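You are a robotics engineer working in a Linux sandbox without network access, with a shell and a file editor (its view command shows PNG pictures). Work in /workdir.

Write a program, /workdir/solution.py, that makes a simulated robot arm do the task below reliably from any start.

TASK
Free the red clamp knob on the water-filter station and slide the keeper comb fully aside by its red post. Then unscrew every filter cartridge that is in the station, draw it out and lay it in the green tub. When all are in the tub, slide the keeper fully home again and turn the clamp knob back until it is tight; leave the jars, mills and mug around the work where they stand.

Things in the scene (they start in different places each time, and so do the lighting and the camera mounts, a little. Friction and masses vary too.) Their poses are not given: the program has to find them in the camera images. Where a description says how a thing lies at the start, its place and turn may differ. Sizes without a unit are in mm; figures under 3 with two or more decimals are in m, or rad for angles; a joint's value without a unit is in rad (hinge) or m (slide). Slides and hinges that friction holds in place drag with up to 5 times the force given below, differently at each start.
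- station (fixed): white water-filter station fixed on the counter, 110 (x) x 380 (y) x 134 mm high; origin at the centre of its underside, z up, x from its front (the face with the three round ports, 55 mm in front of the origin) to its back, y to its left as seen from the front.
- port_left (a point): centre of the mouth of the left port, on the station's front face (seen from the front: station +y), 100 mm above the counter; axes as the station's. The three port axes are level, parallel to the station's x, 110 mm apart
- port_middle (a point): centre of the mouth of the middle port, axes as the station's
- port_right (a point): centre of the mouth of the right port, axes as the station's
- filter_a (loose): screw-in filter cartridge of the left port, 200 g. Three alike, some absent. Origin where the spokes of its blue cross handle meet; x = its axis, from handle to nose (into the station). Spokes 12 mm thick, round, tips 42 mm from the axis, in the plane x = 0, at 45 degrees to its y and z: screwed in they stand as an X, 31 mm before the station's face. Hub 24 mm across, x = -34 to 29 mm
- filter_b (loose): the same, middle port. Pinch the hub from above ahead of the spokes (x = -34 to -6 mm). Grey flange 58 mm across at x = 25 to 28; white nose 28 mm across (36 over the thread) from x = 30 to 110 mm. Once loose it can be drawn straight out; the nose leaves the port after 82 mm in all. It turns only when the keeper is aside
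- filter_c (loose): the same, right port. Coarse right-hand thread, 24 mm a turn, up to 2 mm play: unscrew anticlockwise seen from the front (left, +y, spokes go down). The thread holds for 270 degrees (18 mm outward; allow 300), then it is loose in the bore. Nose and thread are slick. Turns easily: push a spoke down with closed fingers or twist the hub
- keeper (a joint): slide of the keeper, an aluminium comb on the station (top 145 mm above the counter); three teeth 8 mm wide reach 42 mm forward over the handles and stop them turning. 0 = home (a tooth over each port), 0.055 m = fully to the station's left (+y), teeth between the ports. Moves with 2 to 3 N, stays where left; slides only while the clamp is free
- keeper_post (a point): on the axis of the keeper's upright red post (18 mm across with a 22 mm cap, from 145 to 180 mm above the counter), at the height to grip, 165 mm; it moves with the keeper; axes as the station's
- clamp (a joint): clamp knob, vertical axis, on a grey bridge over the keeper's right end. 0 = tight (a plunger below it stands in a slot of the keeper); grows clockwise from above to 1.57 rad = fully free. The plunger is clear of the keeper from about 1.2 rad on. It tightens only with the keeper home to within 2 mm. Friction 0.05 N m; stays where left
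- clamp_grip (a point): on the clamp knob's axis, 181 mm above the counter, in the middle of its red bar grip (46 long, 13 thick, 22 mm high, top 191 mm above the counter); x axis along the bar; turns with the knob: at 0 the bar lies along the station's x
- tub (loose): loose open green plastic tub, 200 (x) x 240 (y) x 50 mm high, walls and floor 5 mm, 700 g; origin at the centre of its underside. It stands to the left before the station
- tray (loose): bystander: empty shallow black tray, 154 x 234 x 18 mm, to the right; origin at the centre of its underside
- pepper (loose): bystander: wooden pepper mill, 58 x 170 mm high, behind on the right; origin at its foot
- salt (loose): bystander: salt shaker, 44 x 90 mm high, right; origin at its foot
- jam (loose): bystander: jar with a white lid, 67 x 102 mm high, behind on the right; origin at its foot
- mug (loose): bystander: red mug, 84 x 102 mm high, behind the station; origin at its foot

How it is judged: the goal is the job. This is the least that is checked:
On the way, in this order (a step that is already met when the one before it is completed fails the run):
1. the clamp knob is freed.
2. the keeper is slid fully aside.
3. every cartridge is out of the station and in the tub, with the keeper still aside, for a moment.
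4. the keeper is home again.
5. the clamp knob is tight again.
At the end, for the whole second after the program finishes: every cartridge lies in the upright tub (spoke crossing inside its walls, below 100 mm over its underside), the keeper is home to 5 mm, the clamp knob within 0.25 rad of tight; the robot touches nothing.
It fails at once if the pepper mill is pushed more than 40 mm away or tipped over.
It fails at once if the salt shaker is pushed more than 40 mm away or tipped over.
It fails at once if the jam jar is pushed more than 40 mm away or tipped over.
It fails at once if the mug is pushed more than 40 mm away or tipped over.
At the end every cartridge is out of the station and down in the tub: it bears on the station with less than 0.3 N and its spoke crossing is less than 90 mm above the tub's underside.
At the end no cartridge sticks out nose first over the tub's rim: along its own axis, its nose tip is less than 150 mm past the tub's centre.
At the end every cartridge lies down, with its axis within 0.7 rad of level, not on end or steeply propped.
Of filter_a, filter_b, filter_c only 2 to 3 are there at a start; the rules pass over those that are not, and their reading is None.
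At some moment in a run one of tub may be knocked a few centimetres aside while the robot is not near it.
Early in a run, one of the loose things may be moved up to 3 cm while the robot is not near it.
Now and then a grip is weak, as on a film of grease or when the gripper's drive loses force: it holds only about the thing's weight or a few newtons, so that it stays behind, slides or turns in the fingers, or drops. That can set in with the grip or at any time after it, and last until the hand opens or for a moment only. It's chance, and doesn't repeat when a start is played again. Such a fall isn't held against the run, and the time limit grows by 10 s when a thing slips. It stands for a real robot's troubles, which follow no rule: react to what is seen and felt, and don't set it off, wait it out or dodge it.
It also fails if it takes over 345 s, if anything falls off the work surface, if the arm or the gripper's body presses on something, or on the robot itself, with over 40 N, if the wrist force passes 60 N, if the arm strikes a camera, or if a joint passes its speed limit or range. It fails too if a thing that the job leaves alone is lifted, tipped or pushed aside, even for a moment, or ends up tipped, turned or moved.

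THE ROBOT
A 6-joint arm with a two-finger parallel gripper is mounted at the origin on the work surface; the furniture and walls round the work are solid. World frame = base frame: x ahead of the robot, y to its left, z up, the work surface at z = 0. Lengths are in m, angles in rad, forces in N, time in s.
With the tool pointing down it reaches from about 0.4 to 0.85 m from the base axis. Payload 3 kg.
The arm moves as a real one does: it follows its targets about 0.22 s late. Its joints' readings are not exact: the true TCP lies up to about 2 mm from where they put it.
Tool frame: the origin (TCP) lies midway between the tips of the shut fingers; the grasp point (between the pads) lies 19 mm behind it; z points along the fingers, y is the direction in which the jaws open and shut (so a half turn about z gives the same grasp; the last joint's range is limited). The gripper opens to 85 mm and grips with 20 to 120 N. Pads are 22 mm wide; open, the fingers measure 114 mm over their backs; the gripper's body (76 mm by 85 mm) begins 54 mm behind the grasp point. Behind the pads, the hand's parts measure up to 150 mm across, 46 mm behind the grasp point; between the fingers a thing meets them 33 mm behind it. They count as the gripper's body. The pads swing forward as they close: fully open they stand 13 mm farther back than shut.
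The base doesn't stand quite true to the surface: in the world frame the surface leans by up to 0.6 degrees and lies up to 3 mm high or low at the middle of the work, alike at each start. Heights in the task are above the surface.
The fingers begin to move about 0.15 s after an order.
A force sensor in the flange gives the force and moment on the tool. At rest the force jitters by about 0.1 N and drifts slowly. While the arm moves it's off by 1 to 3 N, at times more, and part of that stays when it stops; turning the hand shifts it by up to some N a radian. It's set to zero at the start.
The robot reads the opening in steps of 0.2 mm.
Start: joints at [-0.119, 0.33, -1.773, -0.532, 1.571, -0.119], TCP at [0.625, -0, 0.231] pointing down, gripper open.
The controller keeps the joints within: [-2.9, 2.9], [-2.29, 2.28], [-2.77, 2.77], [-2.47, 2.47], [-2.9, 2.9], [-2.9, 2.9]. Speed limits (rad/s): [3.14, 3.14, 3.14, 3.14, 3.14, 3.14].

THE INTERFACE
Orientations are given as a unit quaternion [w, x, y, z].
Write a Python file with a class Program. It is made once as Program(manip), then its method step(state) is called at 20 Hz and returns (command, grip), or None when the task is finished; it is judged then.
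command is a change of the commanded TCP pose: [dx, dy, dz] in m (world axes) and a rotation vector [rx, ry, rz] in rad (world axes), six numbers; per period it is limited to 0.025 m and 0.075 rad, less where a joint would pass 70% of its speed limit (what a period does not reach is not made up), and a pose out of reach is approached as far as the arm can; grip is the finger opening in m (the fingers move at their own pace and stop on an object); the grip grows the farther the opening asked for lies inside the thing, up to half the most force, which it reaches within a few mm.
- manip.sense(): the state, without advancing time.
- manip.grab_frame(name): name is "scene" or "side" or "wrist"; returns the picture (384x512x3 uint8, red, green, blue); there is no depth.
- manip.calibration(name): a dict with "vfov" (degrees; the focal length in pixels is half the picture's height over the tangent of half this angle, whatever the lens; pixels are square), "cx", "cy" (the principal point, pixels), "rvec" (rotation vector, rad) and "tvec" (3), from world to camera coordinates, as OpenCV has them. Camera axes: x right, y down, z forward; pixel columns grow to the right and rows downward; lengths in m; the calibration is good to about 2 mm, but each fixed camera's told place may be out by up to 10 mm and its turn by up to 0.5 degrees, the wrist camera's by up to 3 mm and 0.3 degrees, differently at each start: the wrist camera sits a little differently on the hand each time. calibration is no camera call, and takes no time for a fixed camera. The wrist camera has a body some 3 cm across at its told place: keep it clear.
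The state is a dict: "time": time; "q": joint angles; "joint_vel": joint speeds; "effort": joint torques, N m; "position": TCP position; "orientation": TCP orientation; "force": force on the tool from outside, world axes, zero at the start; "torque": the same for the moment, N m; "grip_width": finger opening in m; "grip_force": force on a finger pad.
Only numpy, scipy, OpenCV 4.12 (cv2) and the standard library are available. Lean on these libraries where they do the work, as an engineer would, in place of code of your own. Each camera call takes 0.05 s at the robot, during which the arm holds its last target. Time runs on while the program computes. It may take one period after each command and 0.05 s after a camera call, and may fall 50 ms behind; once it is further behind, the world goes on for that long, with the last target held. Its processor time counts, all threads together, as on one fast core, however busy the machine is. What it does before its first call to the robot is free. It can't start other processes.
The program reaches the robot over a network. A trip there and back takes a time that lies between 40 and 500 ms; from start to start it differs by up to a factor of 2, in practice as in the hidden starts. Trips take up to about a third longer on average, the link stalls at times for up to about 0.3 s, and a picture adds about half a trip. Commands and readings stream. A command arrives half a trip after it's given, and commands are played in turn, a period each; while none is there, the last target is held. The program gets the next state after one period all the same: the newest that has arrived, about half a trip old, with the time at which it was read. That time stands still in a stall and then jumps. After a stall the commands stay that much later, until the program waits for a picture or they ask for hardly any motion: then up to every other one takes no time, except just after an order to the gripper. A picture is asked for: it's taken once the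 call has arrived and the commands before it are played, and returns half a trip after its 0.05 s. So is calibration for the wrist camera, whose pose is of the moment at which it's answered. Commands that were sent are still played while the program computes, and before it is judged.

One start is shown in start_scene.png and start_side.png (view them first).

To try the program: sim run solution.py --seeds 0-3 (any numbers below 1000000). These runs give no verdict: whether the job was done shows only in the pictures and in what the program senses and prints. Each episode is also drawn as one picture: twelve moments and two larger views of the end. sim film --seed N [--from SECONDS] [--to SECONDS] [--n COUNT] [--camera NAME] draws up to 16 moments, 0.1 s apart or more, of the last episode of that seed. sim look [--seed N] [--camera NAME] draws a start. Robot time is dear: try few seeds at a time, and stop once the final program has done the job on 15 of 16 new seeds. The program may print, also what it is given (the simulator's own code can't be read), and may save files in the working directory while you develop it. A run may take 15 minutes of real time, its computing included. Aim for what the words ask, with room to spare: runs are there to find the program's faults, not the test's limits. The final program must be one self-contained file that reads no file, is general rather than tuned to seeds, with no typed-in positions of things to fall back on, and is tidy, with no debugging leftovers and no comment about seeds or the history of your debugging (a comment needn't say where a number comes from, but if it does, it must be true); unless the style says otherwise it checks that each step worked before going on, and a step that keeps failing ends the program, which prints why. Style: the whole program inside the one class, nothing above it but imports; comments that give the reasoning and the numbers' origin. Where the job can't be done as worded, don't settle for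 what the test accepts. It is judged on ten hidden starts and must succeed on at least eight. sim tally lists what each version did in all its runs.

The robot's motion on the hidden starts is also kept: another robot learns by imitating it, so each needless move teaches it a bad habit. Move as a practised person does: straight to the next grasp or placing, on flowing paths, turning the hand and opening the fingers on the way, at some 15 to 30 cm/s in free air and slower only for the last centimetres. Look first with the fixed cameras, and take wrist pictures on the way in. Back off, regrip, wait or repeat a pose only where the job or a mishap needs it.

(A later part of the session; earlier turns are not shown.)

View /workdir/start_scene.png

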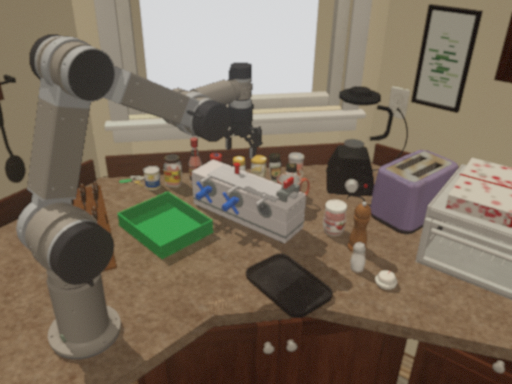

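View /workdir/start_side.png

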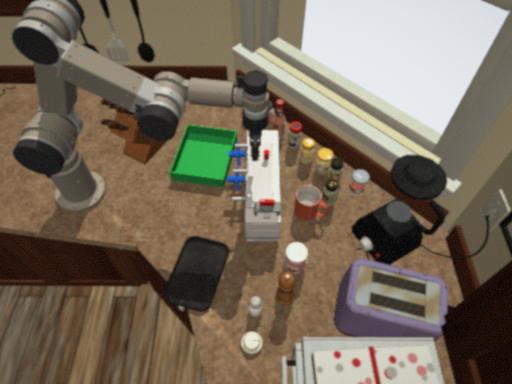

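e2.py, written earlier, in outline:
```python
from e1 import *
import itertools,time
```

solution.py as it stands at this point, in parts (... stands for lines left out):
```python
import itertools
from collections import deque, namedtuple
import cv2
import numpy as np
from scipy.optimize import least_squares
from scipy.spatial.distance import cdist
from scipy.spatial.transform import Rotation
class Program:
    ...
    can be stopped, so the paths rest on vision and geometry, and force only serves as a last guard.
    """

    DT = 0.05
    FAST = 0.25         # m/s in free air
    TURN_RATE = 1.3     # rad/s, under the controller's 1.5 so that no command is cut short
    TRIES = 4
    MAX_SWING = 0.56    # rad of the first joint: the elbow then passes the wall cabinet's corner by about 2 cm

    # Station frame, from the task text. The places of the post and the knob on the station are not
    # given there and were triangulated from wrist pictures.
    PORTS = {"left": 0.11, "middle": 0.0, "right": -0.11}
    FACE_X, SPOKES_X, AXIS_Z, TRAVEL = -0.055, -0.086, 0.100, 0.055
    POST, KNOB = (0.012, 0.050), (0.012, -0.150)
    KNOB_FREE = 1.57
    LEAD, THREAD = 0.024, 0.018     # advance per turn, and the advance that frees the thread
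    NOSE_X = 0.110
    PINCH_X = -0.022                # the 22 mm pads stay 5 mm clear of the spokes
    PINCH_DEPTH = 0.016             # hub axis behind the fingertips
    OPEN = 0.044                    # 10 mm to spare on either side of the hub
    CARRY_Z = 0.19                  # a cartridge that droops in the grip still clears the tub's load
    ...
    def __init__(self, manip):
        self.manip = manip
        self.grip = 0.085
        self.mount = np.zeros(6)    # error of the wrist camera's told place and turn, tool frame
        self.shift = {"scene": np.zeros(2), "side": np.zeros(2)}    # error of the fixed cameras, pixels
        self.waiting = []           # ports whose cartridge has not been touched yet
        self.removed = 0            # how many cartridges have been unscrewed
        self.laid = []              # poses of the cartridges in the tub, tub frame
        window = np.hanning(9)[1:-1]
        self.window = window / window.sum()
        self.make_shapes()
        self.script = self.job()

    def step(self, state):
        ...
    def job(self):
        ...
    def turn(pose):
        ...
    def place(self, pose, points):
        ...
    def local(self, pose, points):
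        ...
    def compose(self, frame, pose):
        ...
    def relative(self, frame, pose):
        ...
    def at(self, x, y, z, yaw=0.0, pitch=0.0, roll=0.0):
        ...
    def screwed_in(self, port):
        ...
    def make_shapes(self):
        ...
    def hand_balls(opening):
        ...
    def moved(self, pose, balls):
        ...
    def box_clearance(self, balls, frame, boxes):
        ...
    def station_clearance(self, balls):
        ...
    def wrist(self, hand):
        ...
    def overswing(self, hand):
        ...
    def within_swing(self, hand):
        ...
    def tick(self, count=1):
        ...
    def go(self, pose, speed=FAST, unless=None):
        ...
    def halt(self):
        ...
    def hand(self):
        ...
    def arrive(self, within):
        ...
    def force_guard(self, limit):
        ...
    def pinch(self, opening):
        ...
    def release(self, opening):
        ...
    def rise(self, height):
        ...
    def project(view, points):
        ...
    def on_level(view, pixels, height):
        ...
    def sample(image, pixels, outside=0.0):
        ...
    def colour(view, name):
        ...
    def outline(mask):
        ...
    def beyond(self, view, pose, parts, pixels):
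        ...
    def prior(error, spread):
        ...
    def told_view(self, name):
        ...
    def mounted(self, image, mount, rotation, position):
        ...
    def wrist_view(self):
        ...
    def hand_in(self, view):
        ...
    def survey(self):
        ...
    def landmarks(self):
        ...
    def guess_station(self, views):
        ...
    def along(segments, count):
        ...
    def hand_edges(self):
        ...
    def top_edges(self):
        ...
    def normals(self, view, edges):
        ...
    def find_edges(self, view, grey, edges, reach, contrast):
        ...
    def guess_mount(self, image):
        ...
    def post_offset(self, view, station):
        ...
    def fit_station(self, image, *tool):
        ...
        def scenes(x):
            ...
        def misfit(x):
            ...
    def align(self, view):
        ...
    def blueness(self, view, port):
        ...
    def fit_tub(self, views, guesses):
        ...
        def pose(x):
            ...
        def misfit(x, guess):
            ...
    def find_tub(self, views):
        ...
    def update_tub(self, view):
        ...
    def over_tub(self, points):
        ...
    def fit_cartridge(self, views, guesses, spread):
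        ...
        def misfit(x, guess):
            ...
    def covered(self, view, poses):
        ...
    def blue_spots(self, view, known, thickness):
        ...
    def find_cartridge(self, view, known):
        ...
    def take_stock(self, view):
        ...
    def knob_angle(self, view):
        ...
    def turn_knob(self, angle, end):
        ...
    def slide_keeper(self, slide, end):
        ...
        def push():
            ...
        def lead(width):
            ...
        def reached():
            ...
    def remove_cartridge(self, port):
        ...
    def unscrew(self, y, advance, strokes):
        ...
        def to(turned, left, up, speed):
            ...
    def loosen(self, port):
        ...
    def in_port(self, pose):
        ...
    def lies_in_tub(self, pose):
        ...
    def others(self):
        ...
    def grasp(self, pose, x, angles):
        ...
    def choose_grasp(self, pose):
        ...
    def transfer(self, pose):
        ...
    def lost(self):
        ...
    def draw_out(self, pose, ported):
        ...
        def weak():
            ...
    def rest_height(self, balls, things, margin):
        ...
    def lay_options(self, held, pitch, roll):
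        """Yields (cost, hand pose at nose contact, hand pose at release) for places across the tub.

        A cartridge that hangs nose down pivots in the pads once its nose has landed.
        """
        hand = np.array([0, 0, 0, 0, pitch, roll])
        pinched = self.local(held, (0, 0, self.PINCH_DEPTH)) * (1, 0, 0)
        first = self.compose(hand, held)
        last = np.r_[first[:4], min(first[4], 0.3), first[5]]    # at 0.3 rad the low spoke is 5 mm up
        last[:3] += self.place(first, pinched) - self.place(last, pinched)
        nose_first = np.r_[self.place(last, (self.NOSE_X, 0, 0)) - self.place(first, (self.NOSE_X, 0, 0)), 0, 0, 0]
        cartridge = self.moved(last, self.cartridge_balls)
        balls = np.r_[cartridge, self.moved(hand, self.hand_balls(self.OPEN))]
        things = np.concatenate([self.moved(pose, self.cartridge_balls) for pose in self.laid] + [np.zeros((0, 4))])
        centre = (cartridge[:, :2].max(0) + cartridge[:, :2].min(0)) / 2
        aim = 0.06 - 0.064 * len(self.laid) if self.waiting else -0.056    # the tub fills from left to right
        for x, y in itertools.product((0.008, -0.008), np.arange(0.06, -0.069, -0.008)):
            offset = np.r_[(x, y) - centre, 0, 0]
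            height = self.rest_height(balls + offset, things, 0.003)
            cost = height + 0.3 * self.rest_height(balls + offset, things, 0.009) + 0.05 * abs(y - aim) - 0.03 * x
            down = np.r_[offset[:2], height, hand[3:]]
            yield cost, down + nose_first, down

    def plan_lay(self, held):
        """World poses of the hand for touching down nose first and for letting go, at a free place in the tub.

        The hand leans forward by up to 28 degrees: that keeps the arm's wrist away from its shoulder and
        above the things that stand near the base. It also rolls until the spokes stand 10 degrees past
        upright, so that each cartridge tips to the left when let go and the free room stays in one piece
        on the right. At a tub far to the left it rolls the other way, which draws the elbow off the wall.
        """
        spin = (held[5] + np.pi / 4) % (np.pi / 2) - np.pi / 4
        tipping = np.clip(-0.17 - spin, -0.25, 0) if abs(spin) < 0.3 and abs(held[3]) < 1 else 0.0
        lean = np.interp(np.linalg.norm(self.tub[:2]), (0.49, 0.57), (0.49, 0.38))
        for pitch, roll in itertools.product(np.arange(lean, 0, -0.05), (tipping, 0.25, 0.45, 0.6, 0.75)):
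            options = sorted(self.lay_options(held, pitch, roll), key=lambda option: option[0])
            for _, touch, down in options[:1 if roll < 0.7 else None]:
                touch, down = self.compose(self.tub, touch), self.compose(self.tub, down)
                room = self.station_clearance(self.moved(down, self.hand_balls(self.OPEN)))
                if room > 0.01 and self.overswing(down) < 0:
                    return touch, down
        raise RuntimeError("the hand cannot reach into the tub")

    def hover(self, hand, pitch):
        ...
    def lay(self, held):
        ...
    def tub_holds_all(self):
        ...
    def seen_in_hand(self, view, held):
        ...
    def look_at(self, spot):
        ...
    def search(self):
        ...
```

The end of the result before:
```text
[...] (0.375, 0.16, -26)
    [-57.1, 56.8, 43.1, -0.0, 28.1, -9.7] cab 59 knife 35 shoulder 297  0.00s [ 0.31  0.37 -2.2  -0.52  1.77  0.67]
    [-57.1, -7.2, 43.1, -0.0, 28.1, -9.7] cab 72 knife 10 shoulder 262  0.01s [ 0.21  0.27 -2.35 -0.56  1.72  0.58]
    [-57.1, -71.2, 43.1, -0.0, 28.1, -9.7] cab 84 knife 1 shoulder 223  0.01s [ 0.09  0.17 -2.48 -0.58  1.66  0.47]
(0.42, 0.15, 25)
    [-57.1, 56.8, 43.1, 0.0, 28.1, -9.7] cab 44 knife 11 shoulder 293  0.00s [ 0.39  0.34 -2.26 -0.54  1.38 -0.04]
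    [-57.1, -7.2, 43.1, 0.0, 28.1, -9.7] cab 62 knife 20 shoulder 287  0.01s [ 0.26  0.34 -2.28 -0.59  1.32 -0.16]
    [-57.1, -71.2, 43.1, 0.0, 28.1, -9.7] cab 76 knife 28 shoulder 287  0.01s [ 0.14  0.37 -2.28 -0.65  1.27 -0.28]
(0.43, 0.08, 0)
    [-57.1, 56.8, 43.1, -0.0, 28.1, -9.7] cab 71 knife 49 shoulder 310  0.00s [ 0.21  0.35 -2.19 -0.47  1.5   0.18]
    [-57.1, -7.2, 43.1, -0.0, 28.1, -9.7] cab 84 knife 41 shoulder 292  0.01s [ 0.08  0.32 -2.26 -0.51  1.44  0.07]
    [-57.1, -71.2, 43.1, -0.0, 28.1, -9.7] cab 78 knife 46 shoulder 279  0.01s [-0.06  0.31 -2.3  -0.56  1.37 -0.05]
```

```bash
cd /workdir && cat > e3.py <<'E'
from e2 import *
for tub in [(.414,.39,12),(.422,.382,29),(.40,.41,0),(.45,.39,-15),(.39,.41,25)]:
    T=np.array([*tub[:2],0,np.radians(tub[2]),0,0]); print(tub)
    for x,y,z in ((-.04,.055,.045),(-.04,.03,.045),(-.04,-.01,.045),(-.04,-.065,.045)):
      for yaw in (0,.25):
        o=[]
        for pi,r in itertools.product((.4,.5,.6),(0,.15,.3,.45)):
            q=Q(p.compose(T,np.array([x,y,z,yaw,pi,r]))); o.append('%3.0f/%3.0f'%(E(q),knife(q))+(' |' if r==.45 else ''))
        print('  y %5.2f yaw %.2f'%(y,yaw),' '.join(o))
    for x in(-.06,0,.06):
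        o=[]
        for pi,r in itertools.product((0,.15,.3),(0,.15,.3,.45)):
            q=Q(p.compose(T,np.array([x,-.075,.03,1.4,pi,r]))); o.append('%3.0f/%3.0f'%(E(q),knife(q))+(' |' if r==.45 else ''))
        print('  cross x %5.2f   '%x,' '.join(o))
E
python3 e3.py
```

```text
(0.414, 0.39, 12)
  y  0.06 yaw 0.00  -3/ 69   5/ 44  14/ 20  24/  6 |  -1/ 94   8/ 70  17/ 46  26/ 30 |   1/120  10/ 96  19/ 73  27/ 53 |
  y  0.06 yaw 0.25  -8/ 81   0/ 67   9/ 52  19/ 39 |  -7/110   1/ 95  10/ 80  20/ 67 |  -6/138   1/123  11/108  20/ 94 |
  y  0.03 yaw 0.00   3/ 62  12/ 40  22/ 25  31/  8 |   5/ 87  15/ 66  24/ 49  33/ 33 |   7/113  17/ 92  26/ 74  34/ 59 |
  y  0.03 yaw 0.25  -3/ 73   7/ 60  17/ 49  26/ 44 |  -2/101   7/ 88  17/ 76  27/ 68 |  -1/128   8/116  18/104  27/ 95 |
  y -0.01 yaw 0.00  14/ 54  24/ 43  34/ 33  43/ 15 |  17/ 79  26/ 66  36/ 56  44/ 37 |  19/104  28/ 91  37/ 81  45/ 62 |
  y -0.01 yaw 0.25   7/ 62  18/ 55  29/ 54  38/ 49 |   8/ 88  19/ 81  29/ 77  38/ 75 |   9/115  19/108  29/102  38/100 |
  y -0.07 yaw 0.00  31/ 59  41/ 50  50/ 38  58/ 28 |  32/ 80  42/ 72  51/ 59  59/ 48 |  34/103  43/ 95  51/ 83  59/ 71 |
  y -0.07 yaw 0.25  24/ 57  34/ 62  44/ 59  53/ 55 |  24/ 80  35/ 84  44/ 82  52/ 78 |  25/104  35/106  44/107  52/102 |
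  cross x -0.06     23/-46  29/-37  34/  5  38/ 44 |  12/-53  18/-12  24/ 28  29/ 55 |   0/-24   8/ 12  15/ 34  21/ 63 |
  cross x  0.00     30/-30  34/ -1  38/ 34  42/ 73 |  19/-15  25/ 15  30/ 51  34/ 88 |  10/-14  16/ 24  21/ 62  27/101 |
  cross x  0.06     35/-14  39/ 30  42/ 75  48/119 |  26/  6  30/ 49  34/ 90  40/133 |  17/ 19  22/ 62  27/106  35/148 |
(0.422, 0.382, 29)
  y  0.06 yaw 0.00  -5/ 70   4/ 60  14/ 49  24/ 44 |  -3/ 98   4/ 87  15/ 76  24/ 69 |  -3/125   5/115  15/104  24/ 95 |
  y  0.06 yaw 0.25 -10/ 74  -3/ 73   7/ 72  17/ 72 | -11/103  -3/101   6/100  16/ 99 | -10/131  -3/129   6/127  15/125 |
  y  0.03 yaw 0.00   1/ 67  12/ 59  22/ 54  32/ 55 |   2/ 94  12/ 86  22/ 80  32/ 77 |   2/122  13/113  23/106  31/102 |
  y  0.03 yaw 0.25  -4/ 69   5/ 70  15/ 72  25/ 77 |  -5/ 97   4/ 98  14/ 99  24/102 |  -5/125   3/126  13/126  23/127 |
  y -0.01 yaw 0.00  14/ 64  24/ 63  34/ 67  43/ 63 |  14/ 90  24/ 89  34/ 90  43/ 89 |  15/117  25/115  34/115  42/115 |
  y -0.01 yaw 0.25   6/ 63  17/ 69  27/ 78  37/ 90 |   6/ 90  16/ 95  26/102  35/112 |   5/117  15/122  25/127  34/135 |
  y -0.07 yaw 0.00  31/ 71  40/ 75  49/ 75  57/ 77 |  30/ 95  40/101  49/102  56/102 |  30/120  40/126  48/128  56/128 |
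  y -0.07 yaw 0.25  24/ 63  34/ 79  43/ 90  51/100 |  23/ 87  32/101  41/116  49/125 |  21/112  31/125  40/138  48/149 |
  cross x -0.06     35/-45  36/ -5  37/ 29  38/ 64 |  23/-53  25/ -6  27/ 33  30/ 64 |  11/-42  14/  0  17/ 28  21/ 66 |
  cross x  0.00     34/-30  35/ 11  37/ 57  38/102 |  23/-26  25/ 18  27/ 59  29/102 |  12/-19  15/ 16  18/ 62  21/107 |
  cross x  0.06     35/ 10  35/ 57  37/102  44/147 |  24/ 18  26/ 57  28/103  36/149 |  14/ 15  17/ 62  19/110  29/151 |
(0.4, 0.41, 0)
  y  0.06 yaw 0.00  -6/ 64   1/ 28   9/ -8  17/-34 |  -3/ 86   4/ 51  12/ 15  20/-12 |   0/109   8/ 75  16/ 39  23/ 12 |
  y  0.06 yaw 0.25 -10/ 83  -2/ 57   5/ 30  15/  5 |  -8/110  -1/ 84   7/ 58  16/ 32 |  -4/137   2/112  10/ 85  18/ 59 |
  y  0.03 yaw 0.00  -0/ 53   7/ 21  16/  1  24/-30 |   2/ 76  11/ 43  19/ 16  27/-13 |   6/ 99  14/ 67  22/ 38  30/  9 |
  y  0.03 yaw 0.25  -6/ 71   2/ 48  12/ 24  21/ 12 |  -4/ 98   5/ 74  14/ 51  23/ 32 |  -1/124   7/101  16/ 78  24/ 57 |
  y -0.01 yaw 0.00   9/ 42  18/ 20  27/  4  36/-20 |  13/ 63  22/ 40  30/ 21  38/ -5 |  16/ 85  25/ 62  33/ 42  40/ 12 |
  y -0.01 yaw 0.25   2/ 56  13/ 38  23/ 27  32/ 13 |   5/ 81  15/ 62  25/ 48  34/ 35 |   7/106  17/ 88  26/ 72  35/ 60 |
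  y -0.07 yaw 0.00  24/ 42  34/ 19  43/ -0  51/-23 |  28/ 60  37/ 46  45/ 24  53/  5 |  30/ 79  39/ 64  47/ 43  55/ 23 |
  y -0.07 yaw 0.25  18/ 46  28/ 44  38/ 28  48/ 18 |  20/ 67  30/ 62  39/ 52  48/ 38 |  21/ 90  31/ 82  40/ 73  49/ 59 |
  cross x -0.06      5/-52  15/-49  23/-17  30/ 19 |  -2/-43   6/-13  15/ 18  22/ 38 |  -9/ -4  -1/ 18   6/ 34  15/ 54 |
  cross x  0.00     19/-43  26/-10  33/ 17  39/ 46 |  10/-18  18/  8  25/ 36  32/ 68 |   1/ -1  10/ 26  18/ 56  25/ 87 |
  cross x  0.06     29/-29  35/  8  41/ 46  45/ 85 |  21/  1  27/ 36  34/ 72  39/109 |  13/ 20  20/ 57  27/ 94  33/130 |
(0.45, 0.39, -15)
  y  0.06 yaw 0.00  12/ 74  19/ 35  25/  4  40/-22 |  17/ 94  23/ 57  29/ 23  42/-13 |  20/116  27/ 79  33/ 44  44/  3 |
  y  0.06 yaw 0.25   7/ 97  15/ 65  23/ 37  31/ 11 |  11/123  18/ 91  26/ 63  33/ 35 |  14/148  21/118  28/ 89  36/ 61 |
  y  0.03 yaw 0.00  17/ 61  24/ 29  30/ -9  44/-38 |  21/ 82  28/ 50  34/ 12  45/-29 |  25/105  32/ 72  38/ 33  48/-10 |
  y  0.03 yaw 0.25  13/ 83  20/ 54  28/ 32  36/ -1 |  15/108  23/ 80  31/ 57  38/ 25 |  19/134  26/107  33/ 82  40/ 51 |
  y -0.01 yaw 0.00  25/ 49  32/ 19  40/-17  51/-41 |  30/ 70  36/ 39  43/  1  52/-37 |  33/ 92  40/ 61  46/ 22  54/-20 |
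  y -0.01 yaw 0.25  20/ 64  29/ 46  37/ 19  45/-11 |  24/ 90  32/ 70  39/ 44  47/ 14 |  26/115  34/ 95  42/ 70  48/ 40 |
  y -0.07 yaw 0.00  37/ 42  45/ 17  52/ -9  63/-42 |  41/ 59  49/ 31  55/  6  63/-21 |  45/ 79  52/ 50  58/ 22  65/  4 |
  y -0.07 yaw 0.25  32/ 57  41/ 37  49/ 17  57/  3 |  35/ 78  43/ 58  51/ 36  59/ 17 |  37/100  45/ 81  53/ 58  60/ 37 |
  cross x -0.06     14/-58  24/-40  34/-11  41/ 17 |   7/-20  18/  2  27/ 26  35/ 41 |   1/  8  12/ 23  21/ 43  30/ 66 |
  cross x  0.00     30/-30  38/-10  45/ 11  52/ 38 |  23/ -4  32/ 18  39/ 43  46/ 69 |  17/ 17  26/ 46  34/ 75  41/102 |
  cross x  0.06     43/-23  49/ 10  56/ 44  64/ 80 |  36/ 14  43/ 45  50/ 77  59/110 |  30/ 50  37/ 82  45/112  57/142 |
(0.39, 0.41, 25)
  y  0.06 yaw 0.00 -15/ 69  -6/ 51   1/ 34  12/ 16 | -13/ 96  -4/ 78   4/ 60  13/ 42 | -12/122  -4/105   4/ 87  14/ 69 |
  y  0.06 yaw 0.25 -18/ 77 -12/ 69  -4/ 61   6/ 54 | -20/106 -10/ 98  -3/ 89   6/ 81 | -19/134 -10/126  -3/117   5/108 |
  y  0.03 yaw 0.00  -9/ 64   0/ 49  10/ 34  20/ 24 |  -7/ 90   1/ 75  11/ 60  21/ 47 |  -6/116   2/101  12/ 86  21/ 72 |
  y  0.03 yaw 0.25 -12/ 70  -6/ 65   3/ 59  14/ 54 | -14/ 98  -5/ 92   3/ 86  13/ 80 | -14/126  -4/120   2/114  12/107 |
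  y -0.01 yaw 0.00   1/ 58  12/ 47  23/ 42  33/ 38 |   2/ 83  13/ 72  23/ 64  33/ 62 |   4/109  14/ 98  24/ 89  33/ 84 |
  y -0.01 yaw 0.25  -3/ 62   5/ 60  16/ 59  26/ 62 |  -4/ 88   5/ 86  15/ 84  25/ 85 |  -4/115   5/113  15/110  24/109 |
  y -0.07 yaw 0.00  19/ 55  30/ 58  40/ 55  49/ 49 |  20/ 79  30/ 79  40/ 78  48/ 72 |  20/104  30/102  40/103  48/ 96 |
  y -0.07 yaw 0.25  12/ 54  23/ 61  33/ 71  42/ 75 |  11/ 78  22/ 83  32/ 91  41/ 99 |  11/104  21/108  31/114  40/121 |
  cross x -0.06     18/-50  22/-30  25/ 16  27/ 48 |   6/-56  10/-12  14/ 21  18/ 50 |  -5/-35  -1/  4   5/ 29   8/ 60 |
  cross x  0.00     21/-30  24/  3  26/ 39  29/ 78 |   9/-33  13/  3  17/ 44  20/ 86 |  -1/-25   3/ 15   7/ 57  12/ 99 |
  cross x  0.06     23/ -7  25/ 35  28/ 78  30/124 |  13/ -3  16/ 41  19/ 87  22/133 |   2/ 11   6/ 57  10/102  15/147 |
```

```bash
cd /workdir && cat > ed.py <<'E'
class Ed:
    def __init__(s): s.s=open('solution.py').read()
    def rep(s,a,b):
        assert s.s.count(a)==1,(s.s.count(a),a); s.s=s.s.replace(a,b)
    def block(s,a,b,new):
        i=s.s.index(a); j=s.s.index(b,i); s.s=s.s[:i]+new+s.s[j:]
    def save(s): open('solution.py','w').write(s.s)
E
python3 - <<'E'
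from ed import Ed
e=Ed()
e.rep("MAX_SWING = 0.56    # rad of the first joint: the elbow then passes the wall cabinet's corner by about 2 cm","MAX_SWING = 0.58    # rad of the first joint; the elbow then passes the wall cabinet's corner by some 15 mm")
e.rep("        aim = 0.06 - 0.064 * len(self.laid) if self.waiting else -0.056    # the tub fills from left to right\n","        aim = self.side * (0.06 - 0.06 * len(self.laid))\n")
e.rep("np.arange(0.06, -0.069, -0.008)","np.arange(-8, 9) * 0.008")
e.rep("        window = np.hanning","        self.side = 1               # the tub fills from its left (1) or from its right (-1)\n        window = np.hanning")
e.block('        The hand leans forward by up to 28','            options = sorted','''        The hand leans forward by up to 28 degrees: that keeps the arm's wrist away from its shoulder and
        above the things that stand near the base. It also rolls until the spokes stand 10 degrees past
        upright, so that each cartridge tips towards the side already filled and the free room stays in one
        piece. A tub far to the left fills from the right, since rolling that way draws the elbow off the wall.
        """
        if not self.laid:
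            leftmost = self.compose(self.tub, np.array([-0.057, 0.06, 0.04, 0, 0.4, -0.17]))
            self.side = 1 if self.overswing(leftmost) < -0.01 else -1
        spin = (held[5] + np.pi / 4) % (np.pi / 2) - np.pi / 4
        tipping = -self.side * np.clip(0.17 + self.side * spin, 0, 0.25) if abs(spin) < 0.3 and abs(held[3]) < 1 else 0
        lean = np.interp(np.linalg.norm(self.tub[:2]), (0.49, 0.57), (0.49, 0.38)) if self.side > 0 else 0.49
        for pitch, roll in itertools.product(np.arange(lean, 0, -0.05), (tipping, 0.25, 0.35, 0.5)):
''')
e.rep("options[:1 if roll < 0.7 else None]","options[:1 if roll < 0.5 else None]")
e.save()
E
python3 e2.py
```

```text
(0.414, 0.39, 12)
    [-57.1, -60.8, 43.1, 0.0, 28.1, 9.7] cab 38 knife 59 shoulder 361  0.00s [ 0.43  0.49 -2.02 -0.5   1.84  0.2 ]
    [-57.1, 3.2, 43.1, 0.0, 28.1, 9.7] cab 20 knife 50 shoulder 382  0.01s [ 0.54  0.54 -1.95 -0.51  1.89  0.3 ]
    [-72.2, 65.0, 44.7, -0.0, 28.1, 28.6] cab 14 knife 3 shoulder 340  0.04s [ 0.54  0.61 -2.1  -0.84  2.2   0.36]
(0.422, 0.382, 29)
    [-57.1, -60.8, 43.1, 0.0, 28.1, 9.7] cab 31 knife 87 shoulder 399  0.00s [ 0.43  0.54 -1.87 -0.34  1.71 -0.07]
    [-57.1, 3.2, 43.1, 0.0, 28.1, 9.7] cab 17 knife 73 shoulder 407  0.01s [ 0.54  0.55 -1.86 -0.36  1.76  0.03]
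    [-72.7, 62.4, 43.9, 0.0, 28.1, 20.1] cab 15 knife 50 shoulder 386  0.03s [ 0.57  0.55 -1.93 -0.44  1.95  0.06]
(0.39, 0.42, 0)
    [-57.1, -60.8, 43.1, 0.0, 28.1, 9.7] cab 30 knife 23 shoulder 324  0.00s [ 0.49  0.48 -2.15 -0.7   1.95  0.47]
    [-72.7, 6.4, 43.9, 0.0, 28.1, 20.1] cab 18 knife -6 shoulder 313  0.02s [ 0.56  0.58 -2.19 -0.97  2.12  0.58]
    [-56.2, 33.0, 77.5, -0.0, 28.1, 28.6] cab 15 knife -5 shoulder 314  0.04s [ 0.54  0.58 -2.19 -1.06  2.24  0.62]
(0.46, 0.4, -17)
    [-57.1, -60.8, 43.1, 0.0, 28.1, 9.7] cab 39 knife 16 shoulder 331  0.00s [ 0.41  0.55 -2.13 -0.84  2.02  0.69]
    [-57.1, 3.2, 43.1, 0.0, 28.1, 9.7] cab 22 knife 28 shoulder 378  0.01s [ 0.5   0.64 -1.96 -0.8   2.04  0.78]
    [-57.1, 67.2, 43.1, 0.0, 28.1, 9.7] cab 14 knife 50 shoulder 428  0.01s [ 0.56  0.74 -1.78 -0.75  2.05  0.86]
(0.38, 0.42, 25)
    [-57.1, -60.8, 43.1, 0.0, 28.1, 9.7] cab 24 knife 62 shoulder 379  0.00s [ 0.52  0.5  -1.96 -0.42  1.78  0.07]
    [-72.7, 6.4, 43.9, 0.0, 28.1, 20.1] cab 16 knife 36 shoulder 359  0.02s [ 0.57  0.51 -2.03 -0.53  1.98  0.13]
    [-56.2, 33.0, 77.5, 0.0, 28.1, 28.6] cab 17 knife 55 shoulder 369  0.04s [ 0.56  0.48 -2.   -0.48  2.13  0.13]
(0.42, 0.3, -35)
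    [-56.6, 52.8, 42.9, -0.0, 26.0, -9.7] cab 31 knife 64 shoulder 381  0.00s [ 0.49  0.59 -1.89 -0.53  1.88  1.  ]
    [-56.6, -11.2, 42.9, -0.0, 26.0, -9.7] cab 40 knife 44 shoulder 329  0.01s [ 0.43  0.48 -2.09 -0.61  1.86  0.95]
    [-72.6, -67.2, 42.9, -0.0, 26.0, -9.7] cab 45 knife -1 shoulder 281  0.01s [ 0.4   0.38 -2.28 -0.69  1.85  0.92]
(0.42, 0.3, 30)
    [-57.1, -60.8, 43.1, 0.0, 28.1, 9.7] cab 54 knife 79 shoulder 361  0.00s [ 0.3   0.46 -2.01 -0.38  1.63 -0.19]
    [-57.1, 3.2, 43.1, 0.0, 28.1, 9.7] cab 41 knife 70 shoulder 362  0.01s [ 0.42  0.46 -2.02 -0.4   1.69 -0.09]
    [-57.1, 67.2, 43.1, 0.0, 28.1, 9.7] cab 23 knife 58 shoulder 365  0.01s [ 0.53  0.47 -2.01 -0.42  1.74  0.01]
(0.41, 0.27, 0)
    [-57.1, 52.8, 43.1, 0.0, 28.0, -9.7] cab 21 knife 66 shoulder 363  0.00s [ 0.54  0.5  -1.94 -0.36  1.66  0.47]
    [-57.1, -11.2, 43.1, 0.0, 28.0, -9.7] cab 39 knife 57 shoulder 334  0.01s [ 0.44  0.42 -2.07 -0.41  1.61  0.39]
    [-73.1, -67.2, 43.1, 0.0, 28.0, -9.7] cab 53 knife 28 shoulder 302  0.01s [ 0.35  0.34 -2.21 -0.47  1.57  0.31]
(0.39, 0.24, -30)
    [-57.1, 52.8, 43.1, -0.0, 28.1, -9.7] cab 42 knife 56 shoulder 333  0.00s [ 0.42  0.48 -2.06 -0.52  1.85  0.84]
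    [-57.1, -11.2, 43.1, -0.0, 28.1, -9.7] cab 54 knife 21 shoulder 289  0.01s [ 0.35  0.37 -2.23 -0.57  1.82  0.77]
    [-73.1, -67.2, 43.1, -0.0, 28.1, -9.7] cab 61 knife -5 shoulder 247  0.01s [ 0.29  0.26 -2.41 -0.63  1.79  0.72]
(0.375, 0.16, -26)
    [-57.1, 52.8, 43.1, -0.0, 28.1, -9.7] cab 60 knife 34 shoulder 294  0.00s [ 0.3   0.36 -2.21 -0.53  1.77  0.67]
    [-57.1, -11.2, 43.1, -0.0, 28.1, -9.7] cab 73 knife 9 shoulder 260  0.01s [ 0.2   0.27 -2.36 -0.56  1.72  0.57]
    [-73.1, -67.2, 43.1, -0.0, 28.1, -9.7] cab 81 knife 1 shoulder 214  0.01s [ 0.12  0.16 -2.51 -0.59  1.68  0.5 ]
(0.42, 0.15, 25)
    [-57.1, 52.8, 43.1, 0.0, 28.1, -9.7] cab 45 knife 11 shoulder 293  0.00s [ 0.39  0.34 -2.26 -0.54  1.38 -0.04]
    [-57.1, -11.2, 43.1, 0.0, 28.1, -9.7] cab 63 knife 20 shoulder 286  0.01s [ 0.26  0.35 -2.28 -0.6   1.32 -0.16]
    [-73.1, -67.2, 43.1, 0.0, 28.1, -9.7] cab 77 knife 13 shoulder 271  0.01s [ 0.13  0.34 -2.33 -0.68  1.27 -0.28]
(0.43, 0.08, 0)
    [-57.1, 52.8, 43.1, -0.0, 28.1, -9.7] cab 72 knife 48 shoulder 309  0.00s [ 0.2   0.35 -2.2  -0.47  1.5   0.17]
    [-57.1, -11.2, 43.1, -0.0, 28.1, -9.7] cab 84 knife 41 shoulder 291  0.01s [ 0.07  0.32 -2.26 -0.51  1.43  0.06]
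    [-73.1, -67.2, 43.1, -0.0, 28.1, -9.7] cab 76 knife 33 shoulder 264  0.01s [-0.05  0.28 -2.35 -0.58  1.38 -0.04]
```

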